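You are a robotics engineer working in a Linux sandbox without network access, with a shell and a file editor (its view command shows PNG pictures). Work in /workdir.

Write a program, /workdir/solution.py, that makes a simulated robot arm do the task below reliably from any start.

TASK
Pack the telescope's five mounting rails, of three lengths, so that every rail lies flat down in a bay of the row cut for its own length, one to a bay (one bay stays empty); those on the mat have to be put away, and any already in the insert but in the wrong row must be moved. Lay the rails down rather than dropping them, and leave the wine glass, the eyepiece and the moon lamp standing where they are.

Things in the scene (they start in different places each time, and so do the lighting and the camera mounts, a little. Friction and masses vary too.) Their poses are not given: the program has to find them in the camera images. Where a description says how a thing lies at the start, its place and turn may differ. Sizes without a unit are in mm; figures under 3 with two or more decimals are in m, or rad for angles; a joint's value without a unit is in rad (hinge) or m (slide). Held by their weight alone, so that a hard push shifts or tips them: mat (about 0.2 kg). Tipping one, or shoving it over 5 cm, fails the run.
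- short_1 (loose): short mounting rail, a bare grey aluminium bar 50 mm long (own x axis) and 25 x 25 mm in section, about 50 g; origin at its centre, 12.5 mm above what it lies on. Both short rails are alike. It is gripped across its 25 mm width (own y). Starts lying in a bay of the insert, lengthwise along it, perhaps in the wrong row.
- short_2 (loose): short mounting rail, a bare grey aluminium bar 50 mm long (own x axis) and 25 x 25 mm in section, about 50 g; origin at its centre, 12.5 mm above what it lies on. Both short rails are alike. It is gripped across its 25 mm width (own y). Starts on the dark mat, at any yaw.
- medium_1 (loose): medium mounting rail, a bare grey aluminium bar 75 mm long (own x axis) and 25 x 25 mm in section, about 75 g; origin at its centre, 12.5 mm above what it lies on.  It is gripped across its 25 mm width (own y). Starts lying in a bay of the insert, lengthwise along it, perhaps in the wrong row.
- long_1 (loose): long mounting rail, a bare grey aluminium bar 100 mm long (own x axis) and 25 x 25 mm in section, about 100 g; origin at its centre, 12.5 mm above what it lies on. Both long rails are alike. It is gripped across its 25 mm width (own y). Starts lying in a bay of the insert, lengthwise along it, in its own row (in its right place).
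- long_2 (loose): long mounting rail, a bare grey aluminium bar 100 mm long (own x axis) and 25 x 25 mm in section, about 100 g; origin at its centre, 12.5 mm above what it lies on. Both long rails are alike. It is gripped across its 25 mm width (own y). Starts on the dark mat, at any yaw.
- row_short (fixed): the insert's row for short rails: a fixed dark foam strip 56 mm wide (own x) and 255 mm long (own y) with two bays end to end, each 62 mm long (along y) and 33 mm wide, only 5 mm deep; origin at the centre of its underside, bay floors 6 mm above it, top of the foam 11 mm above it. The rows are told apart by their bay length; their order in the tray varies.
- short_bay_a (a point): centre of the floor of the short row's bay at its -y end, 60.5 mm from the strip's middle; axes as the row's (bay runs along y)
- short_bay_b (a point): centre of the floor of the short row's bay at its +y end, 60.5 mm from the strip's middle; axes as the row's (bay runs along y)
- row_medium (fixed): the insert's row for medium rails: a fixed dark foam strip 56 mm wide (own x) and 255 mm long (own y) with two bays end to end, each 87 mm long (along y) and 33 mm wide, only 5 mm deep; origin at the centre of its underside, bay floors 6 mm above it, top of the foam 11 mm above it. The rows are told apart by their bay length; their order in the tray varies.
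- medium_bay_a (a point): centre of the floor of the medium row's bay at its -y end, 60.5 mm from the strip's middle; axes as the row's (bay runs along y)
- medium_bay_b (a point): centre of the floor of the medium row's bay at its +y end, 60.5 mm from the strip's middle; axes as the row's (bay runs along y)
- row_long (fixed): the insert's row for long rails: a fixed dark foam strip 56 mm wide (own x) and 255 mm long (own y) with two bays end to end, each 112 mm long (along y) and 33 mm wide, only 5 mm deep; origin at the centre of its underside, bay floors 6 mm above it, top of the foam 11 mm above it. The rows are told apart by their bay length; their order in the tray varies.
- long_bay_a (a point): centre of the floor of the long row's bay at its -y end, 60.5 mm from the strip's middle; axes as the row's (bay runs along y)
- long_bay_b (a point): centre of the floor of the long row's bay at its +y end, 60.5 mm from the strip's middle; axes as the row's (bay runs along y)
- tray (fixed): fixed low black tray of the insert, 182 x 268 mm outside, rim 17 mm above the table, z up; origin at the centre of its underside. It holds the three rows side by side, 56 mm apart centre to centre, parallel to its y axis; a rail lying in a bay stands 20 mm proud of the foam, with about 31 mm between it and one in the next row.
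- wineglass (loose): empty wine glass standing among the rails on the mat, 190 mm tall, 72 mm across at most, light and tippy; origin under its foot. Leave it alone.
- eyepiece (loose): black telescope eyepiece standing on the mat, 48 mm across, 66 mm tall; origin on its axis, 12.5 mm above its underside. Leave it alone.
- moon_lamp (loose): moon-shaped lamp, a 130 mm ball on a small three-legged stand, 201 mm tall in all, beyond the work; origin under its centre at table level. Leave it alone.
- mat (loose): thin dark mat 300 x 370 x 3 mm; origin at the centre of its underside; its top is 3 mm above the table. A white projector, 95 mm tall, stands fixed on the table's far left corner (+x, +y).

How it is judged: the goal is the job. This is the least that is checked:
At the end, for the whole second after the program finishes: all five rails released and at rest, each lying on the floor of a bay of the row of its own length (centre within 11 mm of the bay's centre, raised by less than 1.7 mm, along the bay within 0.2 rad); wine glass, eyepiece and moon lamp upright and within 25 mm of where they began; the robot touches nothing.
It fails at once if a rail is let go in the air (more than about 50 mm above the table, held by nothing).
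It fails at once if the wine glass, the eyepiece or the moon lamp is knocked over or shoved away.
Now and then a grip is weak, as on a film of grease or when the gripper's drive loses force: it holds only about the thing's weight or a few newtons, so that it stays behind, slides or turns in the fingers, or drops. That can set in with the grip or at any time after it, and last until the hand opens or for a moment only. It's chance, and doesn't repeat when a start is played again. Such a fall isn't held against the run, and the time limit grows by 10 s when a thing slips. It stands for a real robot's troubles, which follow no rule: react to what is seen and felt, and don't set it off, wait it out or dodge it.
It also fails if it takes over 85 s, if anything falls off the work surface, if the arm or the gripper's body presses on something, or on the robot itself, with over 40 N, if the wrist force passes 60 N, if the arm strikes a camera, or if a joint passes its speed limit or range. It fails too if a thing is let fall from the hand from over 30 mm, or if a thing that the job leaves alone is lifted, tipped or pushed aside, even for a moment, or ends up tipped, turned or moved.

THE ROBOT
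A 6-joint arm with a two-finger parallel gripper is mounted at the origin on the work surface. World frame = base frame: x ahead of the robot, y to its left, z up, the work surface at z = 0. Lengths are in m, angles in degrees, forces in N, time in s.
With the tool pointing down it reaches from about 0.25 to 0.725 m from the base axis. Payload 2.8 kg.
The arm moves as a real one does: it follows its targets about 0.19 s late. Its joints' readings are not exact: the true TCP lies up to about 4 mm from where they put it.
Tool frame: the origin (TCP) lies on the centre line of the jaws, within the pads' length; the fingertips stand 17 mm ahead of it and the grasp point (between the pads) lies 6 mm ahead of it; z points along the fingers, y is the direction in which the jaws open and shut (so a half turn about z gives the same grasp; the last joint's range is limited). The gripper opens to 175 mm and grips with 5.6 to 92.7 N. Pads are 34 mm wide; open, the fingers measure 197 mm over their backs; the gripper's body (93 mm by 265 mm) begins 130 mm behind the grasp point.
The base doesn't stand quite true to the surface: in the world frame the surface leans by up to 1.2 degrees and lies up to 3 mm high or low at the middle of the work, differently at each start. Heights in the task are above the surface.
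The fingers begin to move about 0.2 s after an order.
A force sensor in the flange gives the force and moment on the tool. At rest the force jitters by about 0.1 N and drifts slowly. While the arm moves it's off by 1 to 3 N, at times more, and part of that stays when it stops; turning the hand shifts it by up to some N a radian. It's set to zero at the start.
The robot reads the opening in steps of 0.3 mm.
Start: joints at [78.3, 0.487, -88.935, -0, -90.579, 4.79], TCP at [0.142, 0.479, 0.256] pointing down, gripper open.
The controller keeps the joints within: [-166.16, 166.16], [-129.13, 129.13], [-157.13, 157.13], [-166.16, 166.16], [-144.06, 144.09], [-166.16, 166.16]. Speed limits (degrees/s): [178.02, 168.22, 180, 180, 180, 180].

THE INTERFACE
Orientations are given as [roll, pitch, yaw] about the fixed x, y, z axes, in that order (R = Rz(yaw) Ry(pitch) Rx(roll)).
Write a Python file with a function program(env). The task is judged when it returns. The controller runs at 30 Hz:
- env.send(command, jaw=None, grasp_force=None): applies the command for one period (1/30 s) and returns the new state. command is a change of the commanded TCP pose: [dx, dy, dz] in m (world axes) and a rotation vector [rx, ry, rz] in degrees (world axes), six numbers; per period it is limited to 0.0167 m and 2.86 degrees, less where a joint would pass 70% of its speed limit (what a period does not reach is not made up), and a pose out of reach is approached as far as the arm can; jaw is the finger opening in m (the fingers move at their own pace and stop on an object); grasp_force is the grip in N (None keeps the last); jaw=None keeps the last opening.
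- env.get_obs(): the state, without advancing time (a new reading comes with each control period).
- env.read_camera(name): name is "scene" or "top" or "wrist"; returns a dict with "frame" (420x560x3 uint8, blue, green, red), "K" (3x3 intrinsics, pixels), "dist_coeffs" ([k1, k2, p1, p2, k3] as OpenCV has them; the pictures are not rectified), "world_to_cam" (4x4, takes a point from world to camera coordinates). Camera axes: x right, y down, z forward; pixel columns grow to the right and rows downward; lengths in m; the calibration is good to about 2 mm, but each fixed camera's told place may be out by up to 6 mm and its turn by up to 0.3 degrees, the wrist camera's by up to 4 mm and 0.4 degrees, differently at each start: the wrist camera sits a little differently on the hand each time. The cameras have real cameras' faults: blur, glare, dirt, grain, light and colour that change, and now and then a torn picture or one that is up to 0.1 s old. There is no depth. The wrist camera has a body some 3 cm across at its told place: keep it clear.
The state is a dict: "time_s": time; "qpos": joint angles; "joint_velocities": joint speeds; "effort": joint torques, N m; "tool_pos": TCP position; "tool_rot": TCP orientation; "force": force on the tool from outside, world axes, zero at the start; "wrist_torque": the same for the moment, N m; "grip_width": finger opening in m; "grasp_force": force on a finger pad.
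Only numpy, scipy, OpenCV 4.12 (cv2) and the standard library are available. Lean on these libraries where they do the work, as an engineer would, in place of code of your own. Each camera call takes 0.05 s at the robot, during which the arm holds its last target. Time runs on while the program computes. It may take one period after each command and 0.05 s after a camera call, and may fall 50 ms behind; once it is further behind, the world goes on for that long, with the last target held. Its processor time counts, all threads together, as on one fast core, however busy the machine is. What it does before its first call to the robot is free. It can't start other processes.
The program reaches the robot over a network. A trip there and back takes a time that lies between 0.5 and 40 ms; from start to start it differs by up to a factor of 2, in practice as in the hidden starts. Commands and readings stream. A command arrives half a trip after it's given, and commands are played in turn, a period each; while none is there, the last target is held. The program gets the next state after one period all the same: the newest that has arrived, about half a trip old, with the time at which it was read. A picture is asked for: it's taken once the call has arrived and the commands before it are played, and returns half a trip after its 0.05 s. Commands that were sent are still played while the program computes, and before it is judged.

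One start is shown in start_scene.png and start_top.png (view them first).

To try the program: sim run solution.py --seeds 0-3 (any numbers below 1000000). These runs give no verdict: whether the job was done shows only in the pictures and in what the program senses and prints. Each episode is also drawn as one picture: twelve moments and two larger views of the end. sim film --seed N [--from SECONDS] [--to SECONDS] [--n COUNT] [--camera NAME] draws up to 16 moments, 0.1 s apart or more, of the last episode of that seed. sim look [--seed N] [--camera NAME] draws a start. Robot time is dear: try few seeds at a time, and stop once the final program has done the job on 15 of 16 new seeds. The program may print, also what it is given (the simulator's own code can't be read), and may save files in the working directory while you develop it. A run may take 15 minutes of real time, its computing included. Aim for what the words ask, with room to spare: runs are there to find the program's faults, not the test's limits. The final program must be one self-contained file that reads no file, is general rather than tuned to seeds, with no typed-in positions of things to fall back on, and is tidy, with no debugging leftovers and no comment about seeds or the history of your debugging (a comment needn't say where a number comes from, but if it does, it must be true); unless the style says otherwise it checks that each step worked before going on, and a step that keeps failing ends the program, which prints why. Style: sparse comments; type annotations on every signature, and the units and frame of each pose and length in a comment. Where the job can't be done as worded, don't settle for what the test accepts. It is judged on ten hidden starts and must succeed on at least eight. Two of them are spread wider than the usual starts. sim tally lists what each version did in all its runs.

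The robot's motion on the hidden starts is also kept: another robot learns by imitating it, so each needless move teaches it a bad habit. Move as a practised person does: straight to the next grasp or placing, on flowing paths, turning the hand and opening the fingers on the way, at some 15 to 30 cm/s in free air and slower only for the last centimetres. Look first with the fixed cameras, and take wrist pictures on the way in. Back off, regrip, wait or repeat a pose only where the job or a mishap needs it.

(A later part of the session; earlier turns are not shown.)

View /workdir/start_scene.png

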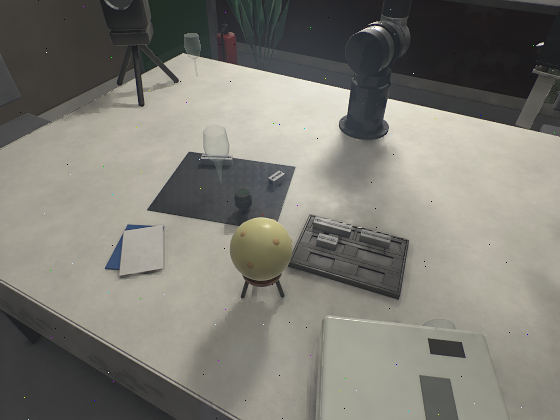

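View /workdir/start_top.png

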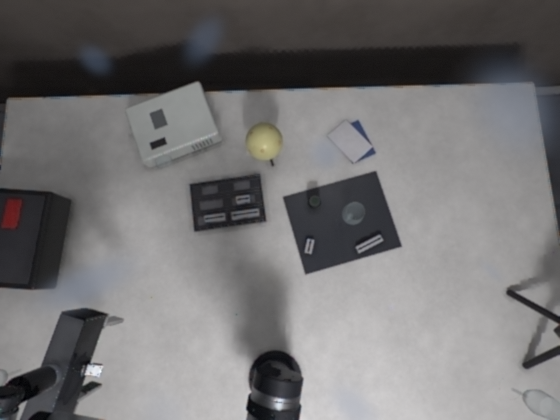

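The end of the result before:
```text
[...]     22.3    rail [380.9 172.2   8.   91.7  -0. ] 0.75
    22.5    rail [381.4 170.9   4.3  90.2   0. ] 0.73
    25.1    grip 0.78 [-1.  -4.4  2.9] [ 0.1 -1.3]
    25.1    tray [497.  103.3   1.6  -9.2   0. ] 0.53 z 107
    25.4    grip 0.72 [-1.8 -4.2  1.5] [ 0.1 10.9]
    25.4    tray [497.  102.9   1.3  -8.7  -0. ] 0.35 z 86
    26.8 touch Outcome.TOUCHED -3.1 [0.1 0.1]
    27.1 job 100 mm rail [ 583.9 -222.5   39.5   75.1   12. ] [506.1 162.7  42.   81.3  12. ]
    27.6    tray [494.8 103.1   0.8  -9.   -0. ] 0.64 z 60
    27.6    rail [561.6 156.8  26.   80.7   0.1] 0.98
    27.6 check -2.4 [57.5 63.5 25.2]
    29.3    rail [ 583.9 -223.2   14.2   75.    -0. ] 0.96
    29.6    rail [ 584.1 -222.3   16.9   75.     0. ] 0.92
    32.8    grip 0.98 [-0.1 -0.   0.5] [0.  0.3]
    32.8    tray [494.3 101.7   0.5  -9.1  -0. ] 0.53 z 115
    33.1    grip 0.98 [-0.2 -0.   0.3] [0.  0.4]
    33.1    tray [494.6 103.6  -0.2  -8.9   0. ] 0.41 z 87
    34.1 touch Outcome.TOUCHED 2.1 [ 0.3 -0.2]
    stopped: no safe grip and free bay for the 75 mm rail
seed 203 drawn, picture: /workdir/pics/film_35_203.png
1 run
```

```bash
cd /workdir && python3 - <<'E'
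s=open('solution.py').read()
def rep(a,b,n=1):
    global s
    assert s.count(a)==n,(a,s.count(a))
    s=s.replace(a,b)
rep('''draws the rail in

    @property
    def opening(self) -> float:
        return PICK_OPENING + 2 * abs(self.aside)
''','''draws the rail in
    opening: float = PICK_OPENING  # m
''')
rep('PICK_OPENING, RELEASE_OPENING = 0.038, 0.032','PICK_OPENING, NARROW_OPENING, RELEASE_OPENING = 0.038, 0.030, 0.032')
rep('''    asides = (0.0,) if in_tray else (0.0, -0.015, 0.015, -0.03, 0.03)
    least, best = np.inf, None
    for aside, tilt, slide in itertools.product(asides, TILTS, slides):
        awkward = (0.3 if tilt < 0 else 0.5) * abs(tilt) + 14 * abs(slide)
''','''    asides = (0.0,) if in_tray else (0.0, -0.015, 0.015, -0.03, 0.03)
    approaches = [(aside, PICK_OPENING + 2 * abs(aside)) for aside in asides]
    approaches += [(0.0, NARROW_OPENING)] * rail.propped
    least, best = np.inf, None
    for (aside, opening), tilt, slide in itertools.product(approaches, TILTS, slides):
        awkward = (0.3 if tilt < 0 else 0.5) * abs(tilt) + 14 * abs(slide) + (opening < PICK_OPENING)
''')
rep('jobs = [Job(rail, grip, bays[0], aside) for grip in grips]','jobs = [Job(rail, grip, bays[0], aside, opening) for grip in grips]')
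rep('obstacles.cost(picks, jobs[0].opening,','obstacles.cost(picks, opening,')
rep('Job(rail, grips[turned], bays[bay ^ turned], aside)','replace(jobs[turned], bay=bays[bay ^ turned])')
rep('''        rail.packed, self.unchecked = False, None
        for _ in range(MAX_TRIES):''','''        rail.packed, self.unchecked, votes = False, None, 0
        for _ in range(2 * MAX_TRIES):''')
rep('''                if self.scene.tray.overhang(rail) < -0.001:
                    rail.packed = True
                    return
''','''                votes += 1 if self.scene.tray.overhang(rail) < -0.001 else -1
            if votes > 0:
                rail.packed = True
                return
            if votes < -2:
                break
''')
rep('''        self.scene = survey(self.steady_view("top", 3), self.steady_view("scene", 3))
''','''        self.scene = self.first_look()
''')
rep('''    def calibrate(self)''','''    def first_look(self) -> Scene:
        for _ in range(MAX_TRIES):
            try:
                return survey(self.steady_view("top", 3), self.steady_view("scene", 3))
            except Failure as failure:
                print(failure)
        raise Failure("the fixed cameras do not show the whole scene")

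    def calibrate(self)''')
open('solution.py','w').write(s)
E
cp solution.py v9.py; awk 'length>100' solution.py | wc -l; python3 -m black --version; python3 -m pyflakes --version; python3 -m ruff --version; sed -n '/^# -* planning/,$p' solution.py
```

```text
34
4.1.0 Python 3.13.15 on Linux
# ---------------------------------------------------------------- planning

# The arm's links (m), fitted to its joint and TCP readings, and its joint ranges less a margin.
SHOULDER_Z, SHOULDER_Y, UPPER_ARM, FOREARM, WRIST_Y, WRIST_TO_TCP = (
    0.2890, 0.0087, 0.3514, 0.4952, -0.0504, 0.3898)
JOINT_LOW = np.radians([-155, -120, -145, -155, -130, -160])
JOINT_HIGH = np.radians([155, 120, -15, 155, -10, 160])  # also keeps elbow and wrist bent

TURN_LENGTH = 0.22  # m of travel that take as long as 1 rad of turning
STATION_SCALE = np.array([1, 1, 1, TURN_LENGTH, TURN_LENGTH])
ROOM_WANTED, ROOM_NEEDED, ROOM_TO_RAILS = 0.030, 0.008, 0.001  # m between the hand and things
PICK_OPENING, NARROW_OPENING, RELEASE_OPENING = 0.038, 0.030, 0.032  # m
TIP_LIFT = 0.0145  # m from a rail's base to the fingertips, which keeps them above the tray's rim
FEEL = 0.005  # m: the floor of a bay is felt for from this far above to this far below
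TILTS = np.radians([0, -12, -22, -30, -38, -45, 12, 22, 30, 38])


def hand_rotations(stations: Array) -> Array:
    return Rotation.from_euler("ZYX", np.c_[stations[:, 3:], np.full(len(stations), np.pi)]).as_matrix()


def station_of(hand: Array) -> Array:
    """The station nearest to a world pose of the hand, with the last joint nearest its middle."""
    yaw, tilt = heading(hand)
    bearing = np.arctan2(hand[1, 3], hand[0, 3])
    return np.array([*hand[:3, 3], bearing + wrap(yaw - bearing), tilt])


def above(station: Array, height: float) -> Array:
    """The station height m higher, drawn back the way the hand leans."""
    back = 0.6 * min(height, 0.09) * np.tan(station[4])
    return station + (back * np.cos(station[3]), back * np.sin(station[3]), height, 0, 0)


def joint_angles(stations: Array, spare: float = 0.0) -> tuple[Array, Array]:
    """Joint angles at stations, and whether the arm can take them up with spare rad in hand."""
    flange = hand_rotations(stations) * (-1, -1, 1)
    wrist, sideways = stations[:, :3] - WRIST_TO_TCP * flange[:, :, 2], np.zeros(3)
    for _ in range(8):  # the wrist's offset turns with joint 4
        x, y, z = (wrist - WRIST_Y * sideways - (0, 0, SHOULDER_Z)).T
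        out = np.sqrt(np.maximum(x * x + y * y - SHOULDER_Y ** 2, 1e-6))
        base = np.arctan2(y, x) - np.arctan2(SHOULDER_Y, out)
        elbow = np.arccos(np.clip((out ** 2 + z ** 2 - UPPER_ARM ** 2 - FOREARM ** 2)
                                  / (2 * UPPER_ARM * FOREARM), -1, 1))
        shoulder = np.arctan2(out, z) - np.arctan2(FOREARM * np.sin(elbow),
                                                   UPPER_ARM + FOREARM * np.cos(elbow))
        forearm = Rotation.from_euler("ZY", np.c_[base, shoulder + elbow])
        roll, bend, turn = (forearm.inv() * Rotation.from_matrix(flange)).as_euler("ZYZ").T
        previous, sideways = sideways, forearm.apply(np.c_[-np.sin(roll), np.cos(roll), 0 * roll])
        if (solved := np.linalg.norm(sideways - previous, axis=1) < 0.01).all():
            break
    angles = np.c_[base, shoulder, -elbow, roll, -bend, turn]
    return angles, solved & ((angles > JOINT_LOW + spare) & (angles < JOINT_HIGH - spare)).all(1)


def gaps(stations: Array, boxes: Sequence[Any], balls: Array, frame: Array = np.eye(4)) -> Array:
    """Least distance (m) at each station from boxes (frame, a tool-frame pose) to balls.

    Balls are rows of [x, y, z, radius], world frame.
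    """
    rotations = hand_rotations(stations)
    local = np.float32(((balls[:, :3] - stations[:, None, :3]) @ rotations - frame[:3, 3]) @ frame[:3, :3])
    local, least = local.transpose(2, 0, 1).copy(), np.inf
    for low, high in np.float32(boxes)[..., None, None]:
        out = np.maximum(low - local, local - high)
        distance = np.sqrt((np.maximum(out, 0) ** 2).sum(0)) + np.minimum(out.max(0), 0)
        least = np.minimum(least, (distance - balls[:, 3]).min(1))
    return least


class Obstacles:
    """What the hand has to keep clear of while it works on a rail."""

    def __init__(self, scene: Scene, rail: Rail | None) -> None:
        points = np.vstack([rings(scene.glass, GLASS_BOWL + GLASS_FOOT), rings(scene.glass, GLASS_STEM, 3),
                            rings(scene.eyepiece, EYEPIECE, 10), rings(scene.lamp, LAMP_STAND, 10)])
        self.delicate = np.vstack([np.c_[points, np.zeros(len(points))],
                                   [*(scene.lamp + (0, 0, LAMP_BALL[0])), LAMP_BALL[1]]])
        self.tippy = np.array([scene.glass, scene.eyepiece])
        points = np.vstack([apply(other.pose, np.linspace(end, end * (-1, 1, 1), 9))
                            for other in scene.rails if other is not rail
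                            for end in corners(-other.half, other.half)[:4]])
        self.rails = np.c_[points, np.zeros(len(points))]
        self.rail = rail

    def room(self, stations: Array, opening: float, grip: Array | None = None) -> Array:
        """Room (m) to the delicate things at each station; negative where a rail is in the way.

        grip is the held rail's pose in the tool frame.
        """
        fingers = finger_boxes(opening)
        room = gaps(stations, [*HAND_BOXES, *fingers], self.delicate)
        to_rails = gaps(stations, [HAND_BOXES[2], *fingers[:2]], self.rails)
        if grip is not None:
            box = [(-self.rail.half, self.rail.half)]
            room = np.minimum(room, gaps(stations, box, self.delicate, grip))
            to_rails = np.minimum(to_rails, gaps(stations, box, self.rails, grip))
        return np.where(to_rails < ROOM_TO_RAILS, np.minimum(room, to_rails - ROOM_TO_RAILS), room)

    def cost(self, stations: Array, opening: float, grip: Array | None = None) -> Array:
        """Price (in m of travel) of coming down on each station; infinite if it cannot be done."""
        column = np.array([above(station, h) for station in stations for h in (0, 0.025, 0.085)])
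        room = self.room(column, opening, grip).reshape(len(stations), -1).min(1)
        angles, reached = joint_angles(column, 0.1)
        straight_wrist = np.maximum(angles[:, 4] + 0.45, 0).reshape(len(stations), -1).max(1)
        lack = np.maximum(ROOM_WANTED - room, 0)
        possible = reached.reshape(len(stations), -1).all(1) & (room > ROOM_NEEDED)
        return np.where(possible, 15 * lack + 2000 * lack ** 2 + straight_wrist, np.inf)


@dataclass
class Job:
    rail: Rail
    grip: Array  # the rail's pose in the tool frame
    bay: Array  # where the rail is to lie, tray frame
    aside: float = 0.0  # m along the rail's y: the hand comes down there and draws the rail in
    opening: float = PICK_OPENING  # m

    def pick(self, tray: Tray) -> Array:
        """Where the fingers close; higher, if the fingertips could meet the tray's rim."""
        hand = self.rail.pose @ make_pose((0, self.aside, 0)) @ np.linalg.inv(self.grip)
        if self.rail.propped:
            side = self.opening / 2 + FINGER_THICKNESS
            tips = apply(hand, corners((-PAD_HALF, -side, TIP_Z), (PAD_HALF, side, TIP_Z)))
            ground = RIM_Z if any(tray.covers(tip, 0.005) for tip in tips) else 0.005
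            hand[2, 3] += max(tray.pose[2, 3] + ground + 0.0035 - tips[:, 2].min(), 0)
        return station_of(hand)

    def place(self, tray: Tray) -> Array:
        """Where the rail meets its bay's floor; higher, if the fingertips could meet the foam."""
        hand = self.bay @ np.linalg.inv(self.grip)
        tips = apply(hand, [(-PAD_HALF, 0, TIP_Z), (PAD_HALF, 0, TIP_Z)])[:, 2].min()
        return station_of(tray.pose @ make_pose((0, 0, max(FOAM_Z + FEEL + 0.002 - tips, 0))) @ hand)


HALF_TURN = make_pose((0, 0, 0), np.pi)


def make_grip(tilt: float, slide: float) -> Array:
    """The pose (tool frame) of a rail held slide m from its middle."""
    height = TIP_LIFT - SECTION / 2 + TIP_Z * np.cos(tilt) + PAD_HALF * abs(np.sin(tilt))
    return np.linalg.inv(make_pose((slide, 0, height), 0, tilt) @ np.diag([1, -1, -1, 1]))


def travel_cost(start: Array, end: Array) -> Array:
    return np.linalg.norm((end - start) * STATION_SCALE, axis=-1)


def best_job(scene: Scene, rail: Rail, start: Array) -> Job | None:
    """The cheapest grip and bay for a rail. The hand leans or shifts only to keep clear of things."""
    obstacles, in_tray = Obstacles(scene, rail), scene.tray.covers(rail.pose[:3, 3])
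    bays = scene.tray.bays(rail.length)
    slides = (rail.length / 2 - 0.013) * np.array([0, -0.5, 0.5, -1, 1])
    asides = (0.0,) if in_tray else (0.0, -0.015, 0.015, -0.03, 0.03)
    approaches = [(aside, PICK_OPENING + 2 * abs(aside)) for aside in asides]
    approaches += [(0.0, NARROW_OPENING)] * rail.propped
    least, best = np.inf, None
    for (aside, opening), tilt, slide in itertools.product(approaches, TILTS, slides):
        awkward = (0.3 if tilt < 0 else 0.5) * abs(tilt) + 14 * abs(slide) + (opening < PICK_OPENING)
        if aside:  # the corner of a leaning pad skews the rail as it draws it in
            awkward += 0.3 + 5 * abs(aside) + tilt ** 2
        grips = [make_grip(tilt, slide) @ turn for turn in (np.eye(4), HALF_TURN)]
        jobs = [Job(rail, grip, bays[0], aside, opening) for grip in grips]
        picks = np.array([job.pick(scene.tray) for job in jobs])
        places = np.array([Job(rail, grips[0], bay).place(scene.tray) for bay in bays])
        costs = awkward + travel_cost(start, picks)[:, None] + travel_cost(picks[:, None], places)
        if costs.min() < least:
            costs += obstacles.cost(picks, opening, grips[0] if aside else None)[:, None]
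        if costs.min() < least:
            costs += obstacles.cost(places, RELEASE_OPENING, grips[0])
        if costs.min() < least:
            turned, bay = np.unravel_index(costs.argmin(), costs.shape)
            least, best = costs.min(), replace(jobs[turned], bay=bays[bay ^ turned])
    return best


def best_bay(scene: Scene, job: Job, start: Array) -> Array:
    """The cheapest bay (tray frame) for a rail that is in the hand."""
    bays = scene.tray.bays(job.rail.length)
    places = np.array([Job(job.rail, job.grip, bay).place(scene.tray) for bay in bays])
    costs = travel_cost(start, places) + Obstacles(scene, job.rail).cost(places, RELEASE_OPENING, job.grip)
    if not np.isfinite(costs.min()):
        raise Failure(f"the {job.rail} cannot be laid down the way it is held")
    return bays[costs.argmin()]


def plan_route(start: Array, goal: Array, obstacles: Obstacles, opening: float,
               grip: Array | None = None) -> Array:
    """The shortest clear arch between two stations, as stations close together."""
    across = np.array([start[1] - goal[1], goal[0] - start[0], 0, 0, 0])
    across /= np.linalg.norm(across) + 0.02
    routes = []
    for height, swerve, turn in itertools.product((0.085, 0.13, 0.18, 0.25), (0, 0.06, -0.06, 0.13, -0.13, 0.22, -0.22),
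                                                  (0.5, 0.0, 1.0)):
        cruise = min(start[2], goal[2]) + height
        up, down = (above(end, max(cruise - end[2], 0)) for end in (start, goal))
        via = (up + down) / 2 + swerve * across
        via[3:] = start[3:] + turn * (goal - start)[3:]
        low = [end + (0, 0, min(rise, top[2] - end[2]), 0, 0)
               for end, top, rise in ((start, up, 0.010), (goal, down, 0.035))]
        route = ARCH @ np.array([start, low[0], up, via, down, low[1], goal])
        cost = travel_cost(route[:-1], route[1:]).sum() + 0.05 * abs(turn - 0.5)
        if grip is not None:  # a rail that slips must not fall on these
            near = np.linalg.norm(route[:, None, :2] - obstacles.tippy[:, :2], axis=2).min(0)
            cost += 3 * np.maximum(0.11 - near, 0).sum()
        routes.append((cost, route))

    ends = obstacles.room(np.array([start, above(start, 0.03), goal, above(goal, 0.03)]), opening, grip)
    wanted, best = min(ROOM_WANTED, ends.min()) - 0.003, (-np.inf, None)
    for _, route in sorted(routes, key=lambda entry: entry[0]):
        room = obstacles.room(route[::4], opening, grip).min()
        if room > best[0]:
            angles, reached = joint_angles(route[::4])
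            if reached[1:].all() and np.abs(np.diff(angles, axis=0)).max() < 1:
                best = room, route
        if best[0] >= wanted:
            break
    if best[0] < min(ROOM_NEEDED, wanted):
        raise Failure("no clear way for the hand")
    return best[1]


ARCH = BSpline.design_matrix(np.linspace(0, 1, 201), np.r_[0, 0, np.linspace(0, 1, 6), 1, 1], 2).toarray()


# ---------------------------------------------------------------- moving

PERIOD = 1 / 30  # s
SPEED, ACCELERATION, JOINT_SPEED = 0.28, 0.8, np.radians(105)  # m/s, m/s2, rad/s
CREEP = 0.018  # m/s, on arrival


def schedule(route: Array, creep: float) -> tuple[Array, Array]:
    """A station for each period along a route, and the m left to go; the last creep m are slow."""
    along = np.r_[0, np.cumsum(travel_cost(route[:-1], route[1:]))]
    s, step = np.linspace(0, along[-1] + 1e-6, int(along[-1] / 0.002) + 3, retstep=True)
    path = np.array([np.interp(s, along, axis) for axis in route.T]).T
    curvature = np.linalg.norm(np.gradient(np.gradient(path[:, :3], step, axis=0), step, axis=0), axis=1)
    joint_rate = np.abs(np.gradient(np.unwrap(joint_angles(path)[0], axis=0), step, axis=0)).max(1)
    speed = np.min([np.full(len(s), SPEED), np.sqrt(1.5 * ACCELERATION / (curvature + 1e-6)),
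                    JOINT_SPEED / (joint_rate + 1e-6), 2 * CREEP + 5.0 * s,
                    CREEP + 2.3 * np.maximum(s[-1] - s - creep, 0)], axis=0)
    speed[0], ramp = 0.01, 2 * ACCELERATION * s
    squared = np.minimum.accumulate(speed ** 2 - ramp) + ramp
    speed = np.sqrt(np.minimum.accumulate((squared + ramp)[::-1])[::-1] - ramp)
    times = np.r_[0, np.cumsum(2 * step / (speed[1:] + speed[:-1]))]
    done = np.interp(np.arange(PERIOD, times[-1] + PERIOD, PERIOD), times, s)
    return np.array([np.interp(done, s, axis) for axis in path.T]).T, s[-1] - done


class Arm:
    """Sends stations to the robot and keeps its latest readings."""

    def __init__(self, env: Any) -> None:
        self.env, self.state = env, env.get_obs()
        self.forces = deque([self.state["force"]], maxlen=12)
        self.target = station_of(self.pose)
        self.opening, self.squeeze = self.width, GRIP_FORCE

    @property
    def pose(self) -> Array:
        """The hand's pose as read, world frame."""
        pose = make_pose(self.state["tool_pos"])
        pose[:3, :3] = Rotation.from_euler("xyz", self.state["tool_rot"], degrees=True).as_matrix()
        return pose

    @property
    def width(self) -> float:
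        return float(self.state["grip_width"])

    @property
    def empty(self) -> bool:
        return self.width < 0.8 * SECTION

    def push(self) -> Array:
        """The force (world axes) that has newly come on the hand."""
        return self.forces[-1] - np.median(self.forces, axis=0)
< truncated lines 280-405 >
...: Scene, near: Array) -> bool:
    """Look for a rail where it lay, then around a world point: on any ground, and any side up."""
    tray, others, step = scene.tray, [other for other in scene.rails if other is not rail], 0.002
    plane = make_pose((*near[:2], tray.pose[2, 3] + FOAM_Z + SECTION))

    def guesses() -> Iterator[Rail]:
        yield replace(rail)
        pale = np.maximum(view.grey, 0.35 * view.white)
        for grooved in (True, False):
            template = (slopes(100 + 20 * rail_pattern(rail.length, step, grooved))
                        + 0.7 * slopes(100 - 20 * rail_pattern(rail.length, step, False)))
            tried = []
            for score, top in search(view, pale, plane, (0.2, 0.2), step, template / template.sum(),
                                     np.radians(np.arange(0, 180, 5)), 6, cv2.TM_CCORR, slopes):
                match = Rail(rail.length, top @ make_pose((0, 0, -SECTION / 2)), grooved=grooved)
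                if score < 0.2 or len(tried) == 8:
                    break
                if (any(np.linalg.norm(top[:2, 3] - xy) < 0.008 for xy in tried)
                        or is_lookalike(view, match, others, tray)):
                    continue
                tried.append(top[:2, 3])
                ray = view.eye(np.eye(4)) - top[:3, 3]
                for rise in (-0.006, 0.020):  # on the ground, or on another rail
                    yield replace(match, pose=make_pose(ray * rise / ray[2]) @ match.pose)

    for guess in guesses():
        guess.propped = tray.covers(guess.pose[:3, 3], rail.length / 2)
        guess.pose = see_rail(view, guess, hidden, strict=True)
        if (guess.pose is not None and is_metal(view, guess) and can_rest(guess, others, tray)
                and not is_lookalike(view, guess, others, tray)):
            rail.pose, rail.propped, rail.grooved = guess.pose, guess.propped, guess.grooved
            return True
    return False


class Packer:
    def __init__(self, env: Any) -> None:
        self.env, self.arm = env, Arm(env)
        self.scene = self.first_look()
        self.calibrate()
        self.unchecked: Rail | None = None
        self.tray_slack = WIDE_SLACK

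    def steady_view(self, camera: str, count: int) -> View:
        shots = [self.env.read_camera(camera) for _ in range(count)]
        return View({**shots[0], "frame": np.median([shot["frame"] for shot in shots], axis=0)})

    def first_look(self) -> Scene:
        for _ in range(MAX_TRIES):
            try:
                return survey(self.steady_view("top", 3), self.steady_view("scene", 3))
            except Failure as failure:
                print(failure)
        raise Failure("the fixed cameras do not show the whole scene")

    def calibrate(self) -> None:
        """Find how the wrist camera really sits, from where it sees the open fingers."""
        for _ in range(MAX_TRIES):
            view = self.steady_view("wrist", 1)
            told = view.to_camera @ self.arm.pose
            edges = hand_edges(self.arm.width) @ told[:3, :3].T
            edges[:, 0] += told[:3, 3]
            found, support = EdgeFit(view, np.linalg.inv(view.to_camera), edges,
                                     uncertainty(0.003, 0.003, 0.2, 0.2)).run(10)
            if support > 0.5:
                self.correction = view.to_camera @ found  # told camera frame to true one
                self.mount = self.correction @ told  # the tool's pose, camera frame
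                return
        raise Failure("the wrist camera does not see the fingers")

    def wrist_view(self) -> tuple[View, Array, list[Array]]:
        """A wrist picture, the hand's world pose in it, and the solids of the hand that are in it."""
        view = View(self.env.read_camera("wrist"))
        view.to_camera = self.correction @ view.to_camera
        hand = np.linalg.inv(view.to_camera) @ self.mount
        boxes = [*finger_boxes(self.arm.width), BODY_FACE]
        return view, hand, [apply(hand, corners(*box)) for box in boxes]

    def see_tray(self, view: View, solids: Sequence[Array], held: Rail | None = None) -> Array | None:
        """The tray's world pose, if enough of it is in view."""
        tray = self.scene.tray
        level = make_pose(tray.pose[:3, 3], heading(tray.pose)[0])
        lying = [rail.outline() for rail in self.scene.rails if rail is not held]
        spread = uncertainty(0.005, self.tray_slack / 15, 0.03, 0.5)  # tight: one edge's points err alike
        pose, support = EdgeFit(view, level, tray_edges(tray, view.eye(level)), spread,
                                view.cover([*solids, *lying], 4)).run(0, 0.05, self.tray_slack)
        return pose if support > 0.3 else None

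    def travel(self, goal: Array, opening: float, rail: Rail | None = None, grip: Array | None = None,
               look: Callable[[], Array | None] | None = None) -> Outcome:
        """Go to a station on one arch. With a grip, carry the rail and feel for the floor.

        look takes a picture on the way in and gives the goal as seen from there.
        """
        arm, feel = self.arm, 0.0 if grip is None else FEEL
        route = plan_route(arm.target, goal, Obstacles(self.scene, rail), opening, grip)
        stations, remaining = schedule(np.vstack([route, goal - (0, 0, feel, 0, 0)]), 2 * feel)
        marks, errors, shift = list(LOOKS) if look else [], [], np.zeros(5)

        def confirmed() -> bool:
            """Take a picture; a stale or misread one does not agree with another."""
            if (seen := look()) is None:
                return False
            errors.append(np.r_[(seen - goal)[:3], wrap((seen - goal)[3:])])
            return any((np.abs(errors[-1] - error) < AGREEMENT).all() for error in errors[:-1])

        arm.forces.clear()
        for station, left in zip(stations, remaining - feel):
            if errors:
                shift += 0.25 * (errors[-1] - shift)
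            arm.step(station + shift)
            risen, near = arm.state["tool_pos"][2] - route[0, 2], look is not None and left < 0.015
            if grip is not None and arm.empty:
                return Outcome.DROPPED
            if np.linalg.norm(arm.push()) > BUMP or (near and arm.push()[2] > TOUCH):
                arm.halt()
                return Outcome.TOUCHED
            if grip is not None:
                arm.squeeze = LAYING_FORCE if left < LOOKS[-1] else GRIP_FORCE
            elif risen > 0.015 or left < 2 * LOOKS[0] or arm.opening > opening:
                arm.opening = opening
            if self.unchecked and risen > 0.02:
                self.check_placed(self.unchecked)
            if marks and left < marks[0] and left < remaining[0] / 2:
                marks.pop(0)
                if not any(confirmed() for _ in range(1 if marks else 2 * MAX_TRIES)) and not marks:
                    return Outcome.UNSEEN
                if errors and travel_cost(0, errors[-1]) > 0.03:
                    return Outcome.MOVED
        if grip is not None and arm.wait(lambda: arm.push()[2] > TOUCH, 0.3):
            arm.halt()
            return Outcome.TOUCHED
        return Outcome.ARRIVED

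    def pick(self, job: Job) -> bool:
        arm, rail, scene = self.arm, job.rail, self.scene
        expected, sightings = replace(rail), []

        def look() -> Array | None:
            view, _, solids = self.wrist_view()
            if (pose := see_rail(view, expected, view.cover(solids))) is None:
                return None
            sightings.append(pose)
            return replace(job, rail=replace(rail, pose=pose)).pick(scene.tray)

        outcome = self.travel(job.pick(scene.tray), job.opening, rail, look=look)
        if outcome is Outcome.ARRIVED and not rail.tries:  # the fixed cameras err alike nearby
            in_tray, first = scene.tray.covers(rail.pose[:3, 3]), self.tray_slack == WIDE_SLACK
            scene.shift(sightings[-1][:3, 3] - rail.pose[:3, 3], first, first or not in_tray)
            self.tray_slack = SLACK if in_tray else self.tray_slack
        rail.pose, rail.tries = [rail.pose, *sightings][-1], rail.tries + 1
        if outcome is not Outcome.ARRIVED and arm.pose[2, 3] > job.pick(scene.tray)[2] + 0.004:
            print(f"reaching for the {rail}: {outcome.value}")
            return False
        arm.opening, arm.squeeze = 0.0, GRIP_FORCE
        arm.wait(lambda: arm.empty or (arm.state["grasp_force"] > 1 and arm.width < SECTION + 0.001), 1.2)
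        if abs(arm.width - SECTION) > 0.003:
            print(f"the fingers closed to {arm.width * 1000:.0f} mm on the {rail}")
            self.release()
            return False
        job.grip[[0, 2], 3] = (np.linalg.inv(arm.pose) @ rail.pose)[[0, 2], 3]
        rail.pose = arm.pose @ job.grip
        return True

    def place(self, job: Job) -> bool:
        arm, rail, tray, sightings = self.arm, job.rail, self.scene.tray, []

        def look() -> Array | None:
            view, hand, solids = self.wrist_view()
            see_grip(view, hand, view.cover(solids, 2), job)
            held = replace(rail, pose=hand @ job.grip).outline()
            if (pose := self.see_tray(view, [*solids, held], rail)) is None:
                return None
            sightings.append(pose)
            return job.place(replace(tray, pose=pose))

        for _ in range(MAX_TRIES):
            outcome = self.travel(job.place(tray), SECTION, rail, job.grip, look)
            if outcome in (Outcome.ARRIVED, Outcome.TOUCHED) and sightings:
                self.scene.shift(sightings[-1][:3, 3] - tray.pose[:3, 3], True, False)
                tray.pose, self.tray_slack = sightings[-1], SLACK
            if arm.empty:
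                print(f"the {rail} slipped out of the fingers")
                return False
            gap = arm.pose[2, 3] - job.place(tray)[2]
            DEBUG("touch", outcome, round(gap * 1e3, 1), (arm.pose[:2, 3] - job.place(tray)[:2]) * 1e3)
            if gap < (0.016 if outcome is Outcome.TOUCHED else 0.005):  # it may have slid down
                self.release()
                rail.pose, rail.packed, rail.propped = tray.pose @ job.bay, True, False
                self.unchecked = rail
                return True
            print(f"laying the {rail}: {outcome.value}, {gap * 1000:.0f} mm above the bay's floor")
            job.bay = best_bay(self.scene, job, arm.target)
        raise Failure(f"the {rail} does not go down into its bay")

    def release(self) -> None:
        arm = self.arm
        arm.opening = max(RELEASE_OPENING, arm.width + 0.006)
        if not arm.wait(lambda: arm.width > arm.opening - 0.004, 1.5):
            raise Failure("the fingers do not open")

    def check_placed(self, rail: Rail) -> None:
        """See that a rail that has just left the hand lies inside its bay."""
        rail.packed, self.unchecked, votes = False, None, 0
        for _ in range(2 * MAX_TRIES):
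            view, _, solids = self.wrist_view()
            tray, pose = self.see_tray(view, solids), see_rail(view, rail, view.cover(solids))
            if tray is not None and pose is not None:
                rail.pose = self.scene.tray.pose @ np.linalg.inv(tray) @ pose
                DEBUG("check", round(self.scene.tray.overhang(rail) * 1e3, 1), apply(np.linalg.inv(tray), pose[:3, 3]) * 1e3)
                votes += 1 if self.scene.tray.overhang(rail) < -0.001 else -1
            if votes > 0:
                rail.packed = True
                return
            if votes < -2:
                break
        print(f"the {rail} is not lying in its bay")

    def recover(self, rail: Rail) -> None:
        """Find a rail that is not where it should be: from here, or else from higher up."""
        arm, scene = self.arm, self.scene
        arm.opening = PICK_OPENING
        arm.wait(lambda: False, 0.4)  # for the rail to come to rest
        near = arm.pose[:3, 3]
        for height in (None, 0.13, 0.26, 0.34):
            if height:
                lookout = self.lookout(rail, (*near[:2], height))
                if lookout is None:
                    continue
                self.travel(lookout, PICK_OPENING, rail)
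                arm.settle()
            view, _, solids = self.wrist_view()
            if find_fallen(view, view.cover(solids), rail, scene, near):
                break
        else:
            raise Failure(f"cannot find the {rail} again")
        DEBUG("found", rail.pose[:3, 3] * 1e3, np.degrees(heading(rail.pose)), rail.grooved)

        hidden = view.cover([*solids, rail.outline()])
        for other in scene.rails:  # it may have struck one
            pose = None if other is rail else see_rail(view, other, hidden, strict=True)
            if pose is not None and np.linalg.norm(pose[:2, 3] - other.pose[:2, 3]) > 0.006:
                other.pose = pose
                other.packed = other.packed and scene.tray.overhang(other) < 0.001
        if scene.tray.overhang(rail) < 0.002:  # it may have dropped into place
            self.check_placed(rail)

    def lookout(self, rail: Rail, point: Sequence[float]) -> Array | None:
        """The nearest free station by a world point that has the ground under it in clear view."""
        stations = np.array([
            station_of(make_pose(point, self.arm.target[3] + turn)
                       @ make_pose((-0.02 - 0.15 * point[2], 0, 0)))
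            for turn in np.radians(np.arange(0, 360, 45))])
        costs = travel_cost(self.arm.target, stations) + Obstacles(self.scene, rail).cost(stations, PICK_OPENING)
        return stations[costs.argmin()] if np.isfinite(costs.min()) else None

    def run(self) -> None:
        scene, arm = self.scene, self.arm
        while waiting := [rail for rail in scene.rails if not rail.packed]:
            waiting.sort(key=lambda rail: (not scene.tray.covers(rail.pose[:3, 3]),
                                           np.linalg.norm(rail.pose[:2, 3] - arm.target[:2])))
            job = next(filter(None, (best_job(scene, rail, arm.target) for rail in waiting)), None)
            if job is None:
                raise Failure(f"no safe grip and free bay for the {waiting[0]}")
            if job.rail.tries == MAX_TRIES:
                raise Failure(f"the {job.rail} is still not packed after {MAX_TRIES} tries")
            DEBUG("job", job.rail, job.pick(scene.tray) * [1e3, 1e3, 1e3, 57.3, 57.3], job.place(scene.tray) * [1e3, 1e3, 1e3, 57.3, 57.3])
            if not (self.pick(job) and self.place(job)):
                self.recover(job.rail)
            if all(rail.packed for rail in scene.rails):
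                self.travel(above(arm.target, 0.09), RELEASE_OPENING)
        arm.settle()


def program(env: Any) -> None:
    try:
        Packer(env).run()
        print("all five rails lie in bays of their own rows")
    except Failure as failure:
        print(f"stopped: {failure}")


def DEBUG(*a): pass
python3.13: No module named black
python3.13: No module named ruff
```

```bash
cd /workdir && python3 - <<'E'
import re
s=open('solution.py').read()
def rep(a,b,n=1):
    global s
    assert s.count(a)==n,(a,s.count(a))
    s=s.replace(a,b)
s=s.replace('\n\ndef DEBUG(*a): pass\n','')
s=re.sub(r'\n *DEBUG\(.*','',s)
s=s.rstrip('\n')+'\n'

# header and constants
rep('''GROOVE_WIDTH, GROOVE_INSET, SCREW_RADIUS, SCREW_INSET, BORE = 0.0055, 0.003, 0.0044, 0.012, 0.015
''','''GROOVE_WIDTH, GROOVE_INSET, SCREW_RADIUS, SCREW_INSET = 0.0055, 0.003, 0.0044, 0.012
END_SQUARE = 0.015
''')
rep('''# Things to leave alone: (height above the table, radius) in m.''','''WORK_CENTRE, WORK_HALF = (0.55, -0.05), 0.62  # m, world frame: the square that is searched

# Things to leave alone: (height above the table, radius) in m.''')
rep('''WORK_CENTRE, WORK_HALF = (0.55, -0.05), 0.62  # m, world frame: the arm's reach ahead of it


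''','')
rep('''pitch: float = 0.0) -> Array:
    pose = np.eye(4)''','''pitch: float = 0.0) -> Array:
    """Pose from a position (m), a yaw and a pitch (rad), all in one frame."""
    pose = np.eye(4)''')
rep('''points: Array) -> Array:
    return np.asarray(points)''','''points: Array) -> Array:
    """Points (m, the pose's own frame) in the frame that the pose is given in."""
    return np.asarray(points)''')
rep('''"""Yaw and pitch of a pose's x axis."""''','''"""Yaw and pitch (rad) of a pose's x axis."""''')
rep('''def wrap(angle: Array | float, period: float = 2 * np.pi) -> Array:
    return (angle + period / 2) % period - period / 2''','''def wrap(angle: Array | float) -> Array:
    return (angle + np.pi) % (2 * np.pi) - np.pi''')
rep('''def corners(low: Sequence[float], high: Sequence[float]) -> Array:
''','''def corners(low: Sequence[float], high: Sequence[float]) -> Array:
    """The corners of a box, in the units and frame of the two given."""
''')
rep('"""Points on an upright round thing that stands at centre."""','"""Points on an upright round thing that stands at centre (m, both in one frame)."""')
rep('"""The two fingers, then the two slides that carry them."""','"""The two fingers, then the two slides that carry them (m, tool frame)."""')
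rep('''    def half(self) -> Array:
''','''    def half(self) -> Array:
        """Half its size: m, its own frame."""
''')
rep('"""Corners, world frame."""','"""Its corners: m, world frame."""')
rep('''        self.smooth, self.white = blur(self.grey, 0.6), np.percentile(self.grey[::8, ::8], 90)
''','''        self.smooth = blur(self.grey, 0.6)
        self.white = np.percentile(self.grey[::8, ::8], 90)
''')
rep('''np.asarray(shot["world_to_cam"], float)''','''np.asarray(shot["world_to_cam"], float)  # the world's pose, camera frame''')
rep('''"""The camera's place in the frame of a world pose."""''','''"""The camera's place (m) in the frame of a world pose."""''')
rep('"""The image on the xy plane of a world pose, out to +-half, step m per pixel."""','"""The image on the xy plane of a world pose, out to +-half m, step m per pixel."""')
rep('"""A template out to +-half: the sum of rectangles (x, y, size x, size y, value)."""','"""A template out to +-half m: the sum of rectangles (x, y, size x, size y in m; value)."""')
a=s.index('def search(');b=s.index('    found = []')
s=s[:a]+'''def search(view: View, image: Array, plane: Array, half: Sequence[float], step: float,
           template: Array, yaws: Sequence[float], count: int = 1,
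           method: int = cv2.TM_CCOEFF_NORMED,
           prepare: Callable[[Array], Array] = np.float32) -> list[tuple[float, Array]]:
    """Best matches (score, world pose) of a template on a plane, at up to count places per yaw.

    plane, half and step are as for View.rectify.
    """
'''+s[b:]
rep('''        score = cv2.matchTemplate(prepare(view.rectify(image, turned, half, step)), template, method)
''','''        flat = prepare(view.rectify(image, turned, half, step))
        score = cv2.matchTemplate(flat, template, method)
''')
rep('''         spacing: float) -> Array:
    run =''','''         spacing: float) -> Array:
    """A straight edge, with a point about every spacing m."""
    run =''')
rep('''"""A rectangle, bright outside (1), inside (-1) or a line (0), at height(point, normal)."""''','''"""A rectangle (m), bright outside (1), inside (-1) or a line (0), at height(point, normal)."""''')
rep('''"""The tray's outline, the gaps around its rows, and its bays, as seen from eye (tray frame)."""''','''"""The tray's outline, the gaps by its rows, and its bays, as seen from eye (m, tray frame)."""''')
a=s.index('def rail_edges(');b=s.index('def hand_edges(')
s=s[:a]+'''def rail_edges(length: float, eye: Array, grooved: bool, outlined: bool = True) -> Array:
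    """A rail's top face and near end, as seen from eye (m, rail frame).

    A grooved face gives its groove and screws, and its outline if asked; a plain one its outline.
    """
    top, parts = SECTION / 2, []
    if grooved and outlined:  # but for the sides in view, which hardly differ from the top
        outline = rectangle_edges((0, 0), (length / 2, top), -1, length / 20,
                                  lambda point, normal: 0 if (eye - point) @ normal > 0 else top)
        parts.append(outline[outline[:, 0, 2] > 0])
    if abs(eye[0]) - length / 2 > 0.22 * eye[2]:  # the dark square on the end shows the pitch
        x = np.sign(eye[0]) * (length / 2 + 0.0004)
        parts += [edge((x, -0.005, z), (x, 0.005, z), (0, 0, z), 0.002)
                  for z in (END_SQUARE / 2, -END_SQUARE / 2)]
    for sign in (1, -1):
        if not grooved:
            x, y = sign * length / 2, sign * top
            parts += [edge((-x, y, top), (x, y, top), (0, -sign, 0), length / 16.5),
                      edge((x, -0.010, top), (x, 0.010, top), (-sign, 0, 0), 0.0016)]
            continue
        run, y = length / 2 - SCREW_INSET - SCREW_RADIUS, sign * GROOVE_WIDTH / 2
        parts.append(edge((-run, y, top), (run, y, top), (0, sign, 0), length / 25))
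        x = sign * (length / 2 - GROOVE_INSET)
        parts.append(edge((x, -0.0015, top), (x, 0.0015, top), (sign, 0, 0), 0.0007))
        for turn in np.radians([55, 75, 105, 125, -55, -75, -105, -125]):
            out = np.array([np.cos(turn), np.sin(turn), 0])
            point = (sign * (length / 2 - SCREW_INSET), 0, top) + SCREW_RADIUS * out
            parts.append(np.array([[point, (-out[1], out[0], 0), out]]))
    return np.concatenate(parts)


'''+s[b:]
rep('in the wrist picture (tool frame).','in the wrist picture (m, tool frame).')
rep('''    return np.dstack([contrast(left, right), contrast(right, left), contrast(up, down), contrast(down, up)])''','''    return np.dstack([contrast(left, right), contrast(right, left),
                      contrast(up, down), contrast(down, up)])''')
rep('''    def pose(self) -> Array:
        return self.start @''','''    def pose(self) -> Array:
        """As fitted so far, world frame."""
        return self.start @''')
rep('''"""Note the image edges near each edge point, up to reach pixels off; gives the share in view."""''','''"""Note the image edges by each point, up to reach pixels off; gives the share in view."""''')
rep('''        self.rows, self.target, self.strength, self.error = (
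            part[seen] for part in (rows, target, strength, offset - rows[:, 6:] * self.twist[6]))''','''        self.rows, self.target, self.strength = rows[seen], target[seen], strength[seen]
        self.error = (offset - rows[:, 6:] * self.twist[6])[seen]''')
rep('''        places, step = np.float32(pixels[::every]) + shifts[:, None], np.float32(1.5 * normal[::every])
        dark, bright = sample(self.view.smooth, places - step), sample(self.view.smooth, places + step)
''','''        places = np.float32(pixels[::every]) + shifts[:, None]
        dark, bright = (sample(self.view.smooth, places + np.float32(way * normal[::every]))
                        for way in (-1.5, 1.5))
''')
rep('''        votes = (self.strength[..., None] * np.exp(-((error[..., None] - steps) / 0.9) ** 2)).max(1)
''','''        closeness = np.exp(-((error[..., None] - steps) / 0.9) ** 2)
        votes = (self.strength[..., None] * closeness).max(1)
''')
rep('''"""The fitted pose and the share of visible edges that fit; in_view of all must be visible."""''','''"""The world pose and the share of visible edges that fit; in_view of all must show."""''')
rep('''def find_slab(top: View, darkness: Array, size: Array, height: float) -> Array:
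    """World pose of the underside of a dark rectangle on the pale table."""''','''def find_slab(top: View, darkness: Array, size: Array, height: float) -> Array:
    """World pose of the underside of a dark slab (size and height in m) on the pale table."""''')
rep('8, lambda p, n: 0.0)','8, lambda point, normal: 0.0)')
rep('0.008, lambda p, n: MAT_Z)','0.008, lambda point, normal: MAT_Z)')
rep('''grooved: bool = True) -> Array:
    patches''','''grooved: bool = True) -> Array:
    """The top face of a rail length m long on a dark ground, step m per pixel."""
    patches''')
rep('"""One rail of each length, longest first, with its top face on the plane (world pose)."""','"""One rail of each length (m), its top face on the plane (world pose) within +-half m."""')
rep('''                         blur(rail_pattern(length, 0.001), 2.0), np.radians(np.arange(-4, 5)))[0]''','''                         blur(rail_pattern(length, 0.001), 2.0), np.radians(np.arange(-4, 5)))[0]''')
rep('''"""The order of the rows, and the place near pose (world), that best explain the pale bay floors."""''','''"""The order of rows, and the place near a world pose, that best explain the pale bay floors."""''')
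rep('''            options.append((best, Tray(pose @ make_pose((*(slack - step * np.array(place)), 0)), rows)))
''','''            shift = make_pose((*(slack - step * np.array(place)), 0))
            options.append((best, Tray(pose @ shift, rows)))
''')
rep('"""How much a disc exceeds the image on all sides of it, over a plane (world pose)."""','"""How much a disc (radius m) exceeds the image on all sides, over a plane (world pose)."""')
rep('''    parts = [distance < 0.95] + [(distance > 1.1) & (distance < 1.6) & (quarter == k) for k in range(4)]
''','''    ring = (distance > 1.1) & (distance < 1.6)
    parts = [distance < 0.95] + [ring & (quarter == k) for k in range(4)]
''')
rep('"""The table point (world frame) under','"""The table point (m, world frame) under')
rep('''follow the outline of solids (plane frame)."""''','''follow solids (m, frame of the plane)."""''')
rep('''    """By its outline, in all the views together; it stands among the rails, mid-mat if in doubt."""''','''    """Its foot (m, world frame), by its outline in all views; nearer mid-mat if in doubt."""''')
rep('''    """By its green lens, in all the views together; solids are things that it is not."""''','''    """Its foot (m, world frame), by its green lens in all views; it is none of the solids."""''')
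rep('''def find_lamp(top: View) -> Array:
''','''def find_lamp(top: View) -> Array:
    """Its foot (m, world frame), by its yellow ball."""
''')
rep('''    score = spot_map(top, np.minimum(green, red) - blue, plane, (WORK_HALF,) * 2, step, LAMP_BALL[1])
''','''    yellow = np.minimum(green, red) - blue
    score = spot_map(top, yellow, plane, (WORK_HALF,) * 2, step, LAMP_BALL[1])
''')
rep('''    darkness[top.cover([apply(mat, corners((*-MAT_SIZE / 2, 0), (*MAT_SIZE / 2, 0)))], 1) > 0] = 0
''','''    mat_corners = apply(mat, corners((*-MAT_SIZE / 2, 0), (*MAT_SIZE / 2, 0)))
    darkness[top.cover([mat_corners], 1) > 0] = 0
''')

# planning
rep('''TILTS = np.radians''','''HALF_TURN = make_pose((0, 0, 0), np.pi)
TILTS = np.radians''')
rep('''HALF_TURN = make_pose((0, 0, 0), np.pi)


def make_grip''','''def make_grip''')
rep('''TILTS = np.radians([0, -12, -22, -30, -38, -45, 12, 22, 30, 38])
''','''TILTS = np.radians([0, -12, -22, -30, -38, -45, 12, 22, 30, 38])
ARCH_HEIGHTS = (0.085, 0.13, 0.18, 0.25)  # m above a route's lower end
ARCH_SWERVES = (0, 0.06, -0.06, 0.13, -0.13, 0.22, -0.22)  # m to the side of the straight way
ARCH = BSpline.design_matrix(np.linspace(0, 1, 201), np.r_[0, 0, np.linspace(0, 1, 6), 1, 1],
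                             2).toarray()
''')
rep('''ARCH = BSpline.design_matrix(np.linspace(0, 1, 201), np.r_[0, 0, np.linspace(0, 1, 6), 1, 1], 2).toarray()


''','')
rep('''itertools.product((0.085, 0.13, 0.18, 0.25), (0, 0.06, -0.06, 0.13, -0.13, 0.22, -0.22),
                                                  (0.5, 0.0, 1.0)):''','''itertools.product(ARCH_HEIGHTS, ARCH_SWERVES, (0.5, 0.0, 1.0)):''')
rep('''    return Rotation.from_euler("ZYX", np.c_[stations[:, 3:], np.full(len(stations), np.pi)]).as_matrix()''','''    """The hand's rotation matrices (world frame) at stations."""
    angles = np.c_[stations[:, 3:], np.full(len(stations), np.pi)]
    return Rotation.from_euler("ZYX", angles).as_matrix()''')
rep('"""Joint angles at stations, and whether the arm can take them up with spare rad in hand."""','"""Joint angles (rad) at stations, and whether they are in range with spare rad in hand."""')
rep('''    """Least distance (m) at each station from boxes (frame, a tool-frame pose) to balls.

    Balls are rows of [x, y, z, radius], world frame.
    """
    rotations = hand_rotations(stations)
    local = np.float32(((balls[:, :3] - stations[:, None, :3]) @ rotations - frame[:3, 3]) @ frame[:3, :3])
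    local, least = local.transpose(2, 0, 1).copy(), np.inf
''','''    """Least distance (m) at each station from boxes to balls.

    Boxes are in the frame of a tool-frame pose; balls are rows of [x, y, z, radius], world frame.
    """
    in_tool = (balls[:, :3] - stations[:, None, :3]) @ hand_rotations(stations)
    local = np.float32((in_tool - frame[:3, 3]) @ frame[:3, :3]).transpose(2, 0, 1).copy()
    least = np.inf
''')
rep('''    """What the hand has to keep clear of while it works on a rail."""''','''    """What the hand has to keep clear of while it works on a rail: balls, m, world frame."""''')
rep('''        points = np.vstack([rings(scene.glass, GLASS_BOWL + GLASS_FOOT), rings(scene.glass, GLASS_STEM, 3),
                            rings(scene.eyepiece, EYEPIECE, 10), rings(scene.lamp, LAMP_STAND, 10)])''','''        points = np.vstack([rings(scene.glass, GLASS_BOWL + GLASS_FOOT),
                            rings(scene.glass, GLASS_STEM, 3),
                            rings(scene.eyepiece, EYEPIECE, 10),
                            rings(scene.lamp, LAMP_STAND, 10)])''')
rep("        grip is the held rail's pose in the tool frame.","        opening is that of the fingers (m), grip the held rail's pose in the tool frame.")
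rep('''"""Where the fingers close; higher, if the fingertips could meet the tray's rim."""''','''"""The station where the fingers close; higher, if their tips could meet rim or table."""''')
rep('''"""Where the rail meets its bay's floor; higher, if the fingertips could meet the foam."""''','''"""The station where the rail meets the floor; higher, if the tips could meet the foam."""''')
rep('''        return station_of(tray.pose @ make_pose((0, 0, max(FOAM_Z + FEEL + 0.002 - tips, 0))) @ hand)''','''        hand[2, 3] += max(FOAM_Z + FEEL + 0.002 - tips, 0)
        return station_of(tray.pose @ hand)''')
rep('''of a rail held slide m from its middle."""''','''of a rail held slide m from its middle, by a hand leaning tilt rad."""''')
rep('''def travel_cost(start: Array, end: Array) -> Array:
''','''def travel_cost(start: Array, end: Array) -> Array:
    """Distance (m) between stations, turns included."""
''')
rep('''"""The cheapest grip and bay for a rail. The hand leans or shifts only to keep clear of things."""''','''"""The cheapest grip and bay from a station. The hand leans or shifts only to keep clear."""''')
rep('''        awkward = (0.3 if tilt < 0 else 0.5) * abs(tilt) + 14 * abs(slide) + (opening < PICK_OPENING)
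''','''        awkward = (0.3 if tilt < 0 else 0.5) * abs(tilt) + 14 * abs(slide)
        awkward += opening == NARROW_OPENING
''')
rep('''    costs = travel_cost(start, places) + Obstacles(scene, job.rail).cost(places, RELEASE_OPENING, job.grip)
''','''    costs = Obstacles(scene, job.rail).cost(places, RELEASE_OPENING, job.grip)
    costs += travel_cost(start, places)
''')
rep('''for a rail that is in the hand."""''','''for a rail that is in the hand at a station."""''')
rep('''as stations close together."""
''','''as stations close together.

    opening and grip are as for Obstacles.room.
    """
''')
rep('''    ends = obstacles.room(np.array([start, above(start, 0.03), goal, above(goal, 0.03)]), opening, grip)
    wanted, best = min(ROOM_WANTED, ends.min()) - 0.003, (-np.inf, None)
''','''    ends = np.array([start, above(start, 0.03), goal, above(goal, 0.03)])
    wanted = min(ROOM_WANTED, obstacles.room(ends, opening, grip).min()) - 0.003
    best = -np.inf, None
''')
rep('''CREEP = 0.018  # m/s, on arrival
''','''CREEP = 0.018  # m/s, on arrival
GRIP_FORCE, LAYING_FORCE = 16.0, 8.0  # N on each pad; the light grip caps the force of touchdown
''')
rep('''GRIP_FORCE, LAYING_FORCE = 16.0, 8.0  # N on each pad; the light grip caps the force of touchdown
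TOUCH''','TOUCH')
rep('''    curvature = np.linalg.norm(np.gradient(np.gradient(path[:, :3], step, axis=0), step, axis=0), axis=1)
''','''    direction = np.gradient(path[:, :3], step, axis=0)
    curvature = np.linalg.norm(np.gradient(direction, step, axis=0), axis=1)
''')
rep('''        self.target = station_of(self.pose)
        self.opening, self.squeeze = self.width, GRIP_FORCE
''','''        self.target = station_of(self.pose)  # the station last commanded
        self.opening, self.squeeze = self.width, GRIP_FORCE  # m and N, sent with every step
''')
rep('''    def width(self) -> float:
''','''    def width(self) -> float:
        """The finger opening as read, m."""
''')
rep('"""The force (world axes) that','"""The force (N, world axes) that')
rep('''        self.wait(lambda: np.linalg.norm(self.state["tool_pos"] - self.target[:3]) < 0.002, 0.6)''','''        self.wait(lambda: np.linalg.norm(self.state["tool_pos"] - self.target[:3]) < 0.002, 0.6)''')

# close looks / the job
a=s.index('# ---------------------------------------------------------------- the job');b=s.index('def see_rail(');c=s.index('class Packer:')
s=s[:a]+'# ---------------------------------------------------------------- close looks\n\n'+s[b:c]+s[a:b]+s[c:]
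rep('''        return EdgeFit(view, pose, edges, spread, hidden, rail.grooved).run(14, 0.85 if strict else 0.55)
''','''        in_view = 0.85 if strict else 0.55
        return EdgeFit(view, pose, edges, spread, hidden, rail.grooved).run(14, in_view)
''')
rep('''    flat, aslant = uncertainty(0.01, 0.006, 0.3, 4), uncertainty(0.01, 0.008, 0.3, 4)
    aslant[4] = 0.1
''','''    flat, aslant = uncertainty(0.01, 0.006, 0.3, 4), uncertainty(0.01, 0.008, 0.3, 4)
    aslant[4] = 0.1  # rad of pitch
''')
rep('''"""Bring job.grip up to date if the rail has slid or turned in the fingers."""''','''"""Update job.grip if the rail has slid or turned in the hand (world pose)."""''')
rep('''"""Look for a rail where it lay, then around a world point: on any ground, and any side up."""''','''"""Look for a rail where it lay, then around near (m, world frame), with any side up."""''')
rep('''AGREEMENT = np.array([0.003, 0.003, 0.004, 0.04, 0.1])  # between two sightings of a station''','''AGREEMENT = np.array([0.003, 0.003, 0.004, 0.04, 0.1])  # m, rad: two sightings of a station''')
rep('''    def steady_view(self, camera: str, count: int) -> View:
''','''    def steady_view(self, camera: str, count: int) -> View:
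        """The median of some pictures, which drops grain and torn frames."""
''')
rep('''"""A wrist picture, the hand's world pose in it, and the solids of the hand that are in it."""''','''"""A wrist picture, with the hand's pose and its solids (m) in it, world frame."""''')
rep('''    def see_tray(self, view: View, solids: Sequence[Array], held: Rail | None = None) -> Array | None:
        """The tray's world pose, if enough of it is in view."""''','''    def see_tray(self, view: View, solids: Sequence[Array],
                 held: Rail | None = None) -> Array | None:
        """The tray's world pose, if enough of it shows past the solids (world points)."""''')
rep('''        spread = uncertainty(0.005, self.tray_slack / 15, 0.03, 0.5)  # tight: one edge's points err alike
''','''        spread = uncertainty(0.005, self.tray_slack / 15, 0.03, 0.5)  # edges say little of height
''')
rep('''    def travel(self, goal: Array, opening: float, rail: Rail | None = None, grip: Array | None = None,
               look: Callable[[], Array | None] | None = None) -> Outcome:
        """Go to a station on one arch. With a grip, carry the rail and feel for the floor.

        look takes a picture on the way in and gives the goal as seen from there.
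''','''    def travel(self, goal: Array, opening: float, rail: Rail | None = None,
               grip: Array | None = None, look: Callable[[], Array | None] | None = None) -> Outcome:
        """Go to a station on one arch, setting the fingers to opening (m) on the way.

        With a grip (the rail's pose, tool frame), carry the rail and feel for the floor instead.
        look takes a picture on the way in and gives the goal as seen from there.
''')
rep('''            risen, near = arm.state["tool_pos"][2] - route[0, 2], look is not None and left < 0.015
            if grip is not None and arm.empty:
                return Outcome.DROPPED
''','''            risen, near = arm.state["tool_pos"][2] - route[0, 2], look is not None and left < 0.015
            if grip is not None and arm.empty:
                if left < LOOKS[0]:  # the closed fingers must not come down on the rail
                    arm.halt()
                return Outcome.DROPPED
''')
rep('''                if not any(confirmed() for _ in range(1 if marks else 2 * MAX_TRIES)) and not marks:
                    return Outcome.UNSEEN
''','''                if marks:
                    confirmed()
                elif not any(confirmed() for _ in range(2 * MAX_TRIES)):
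                    return Outcome.UNSEEN
''')
rep('''    def pick(self, job: Job) -> bool:
''','''    def pick(self, job: Job) -> bool:
        """Reach for a rail and grip it; tells whether it is in the fingers."""
''')
rep('''        if outcome is not Outcome.ARRIVED and arm.pose[2, 3] > job.pick(scene.tray)[2] + 0.004:
''','''        low = arm.pose[2, 3] < job.pick(scene.tray)[2] + 0.004
        if not (outcome is Outcome.ARRIVED or (outcome is Outcome.TOUCHED and low)):
''')
rep('''        arm.wait(lambda: arm.empty or (arm.state["grasp_force"] > 1 and arm.width < SECTION + 0.001), 1.2)
''','''        arm.wait(lambda: arm.empty or arm.holding, 1.2)
''')
rep('''    def push(self) -> Array:''','''    @property
    def holding(self) -> bool:
        return self.state["grasp_force"] > 1 and self.width < SECTION + 0.001

    def push(self) -> Array:''')
rep('''    def place(self, job: Job) -> bool:
''','''    def place(self, job: Job) -> bool:
        """Carry the held rail to its bay and let go once it is down; False if it slipped out."""
''')
rep('''                votes += 1 if self.scene.tray.overhang(rail) < -0.001 else -1
            if votes > 0:
                rail.packed = True
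                return
            if votes < -2:
                break
''','''                room = -self.scene.tray.overhang(rail)
                votes += 1 if room > 0.001 else -1
                if votes > 0:
                    rail.packed = True
                    print(f"the {rail} lies in its bay, {room * 1000:.1f} mm clear of the walls")
                    return
                if votes < -2:
                    break
''')
rep('''        for height in (None, 0.13, 0.26, 0.34):''','''        for height in (None, 0.13, 0.26, 0.34):  # m, world frame''')
rep('''"""The nearest free station by a world point that has the ground under it in clear view."""''','''"""The nearest free station by a point (m, world frame) with a clear view under it."""''')
rep('''        costs = travel_cost(self.arm.target, stations) + Obstacles(self.scene, rail).cost(stations, PICK_OPENING)
''','''        costs = Obstacles(self.scene, rail).cost(stations, PICK_OPENING)
        costs += travel_cost(self.arm.target, stations)
''')
rep('''    def run(self) -> None:
''','''    def run(self) -> None:
        """Pack rails that are in the wrong row first, since they may block a bay."""
''')
open('solution.py','w').write(s)
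E
awk 'length>100{print FILENAME":"NR": "length": "$0}' solution.py; python3 -m pyflakes solution.py; grep -n "DEBUG\|STAT\b\|seed" solution.py
python3 - <<'E'
import ast
t=ast.parse(open('/workdir/solution.py').read())
for n in ast.walk(t):
    if isinstance(n,ast.FunctionDef):
        if n.returns is None or any(a.annotation is None and a.arg!='self' for a in n.args.args): print('unannotated',n.name)
src=open('/workdir/solution.py').read()
import re
for name in set(re.findall(r'\b[A-Z][A-Z_]{2,}\b',src))|{n.name for n in ast.walk(t) if isinstance(n,ast.FunctionDef)}:
    if len(re.findall(r'\b'+name+r'\b',src))<2: print('once',name)
E
```

```text
solution.py:1145: 101:                grip: Array | None = None, look: Callable[[], Array | None] | None = None) -> Outcome:
once TM_CCOEFF_NORMED
once TM_CCORR
once program
once __str__
once INPAINT_TELEA
once TM_CCOEFF
once ZYX
once ZYZ
once MORPH_CLOSE
once TM_CCORR_NORMED
```

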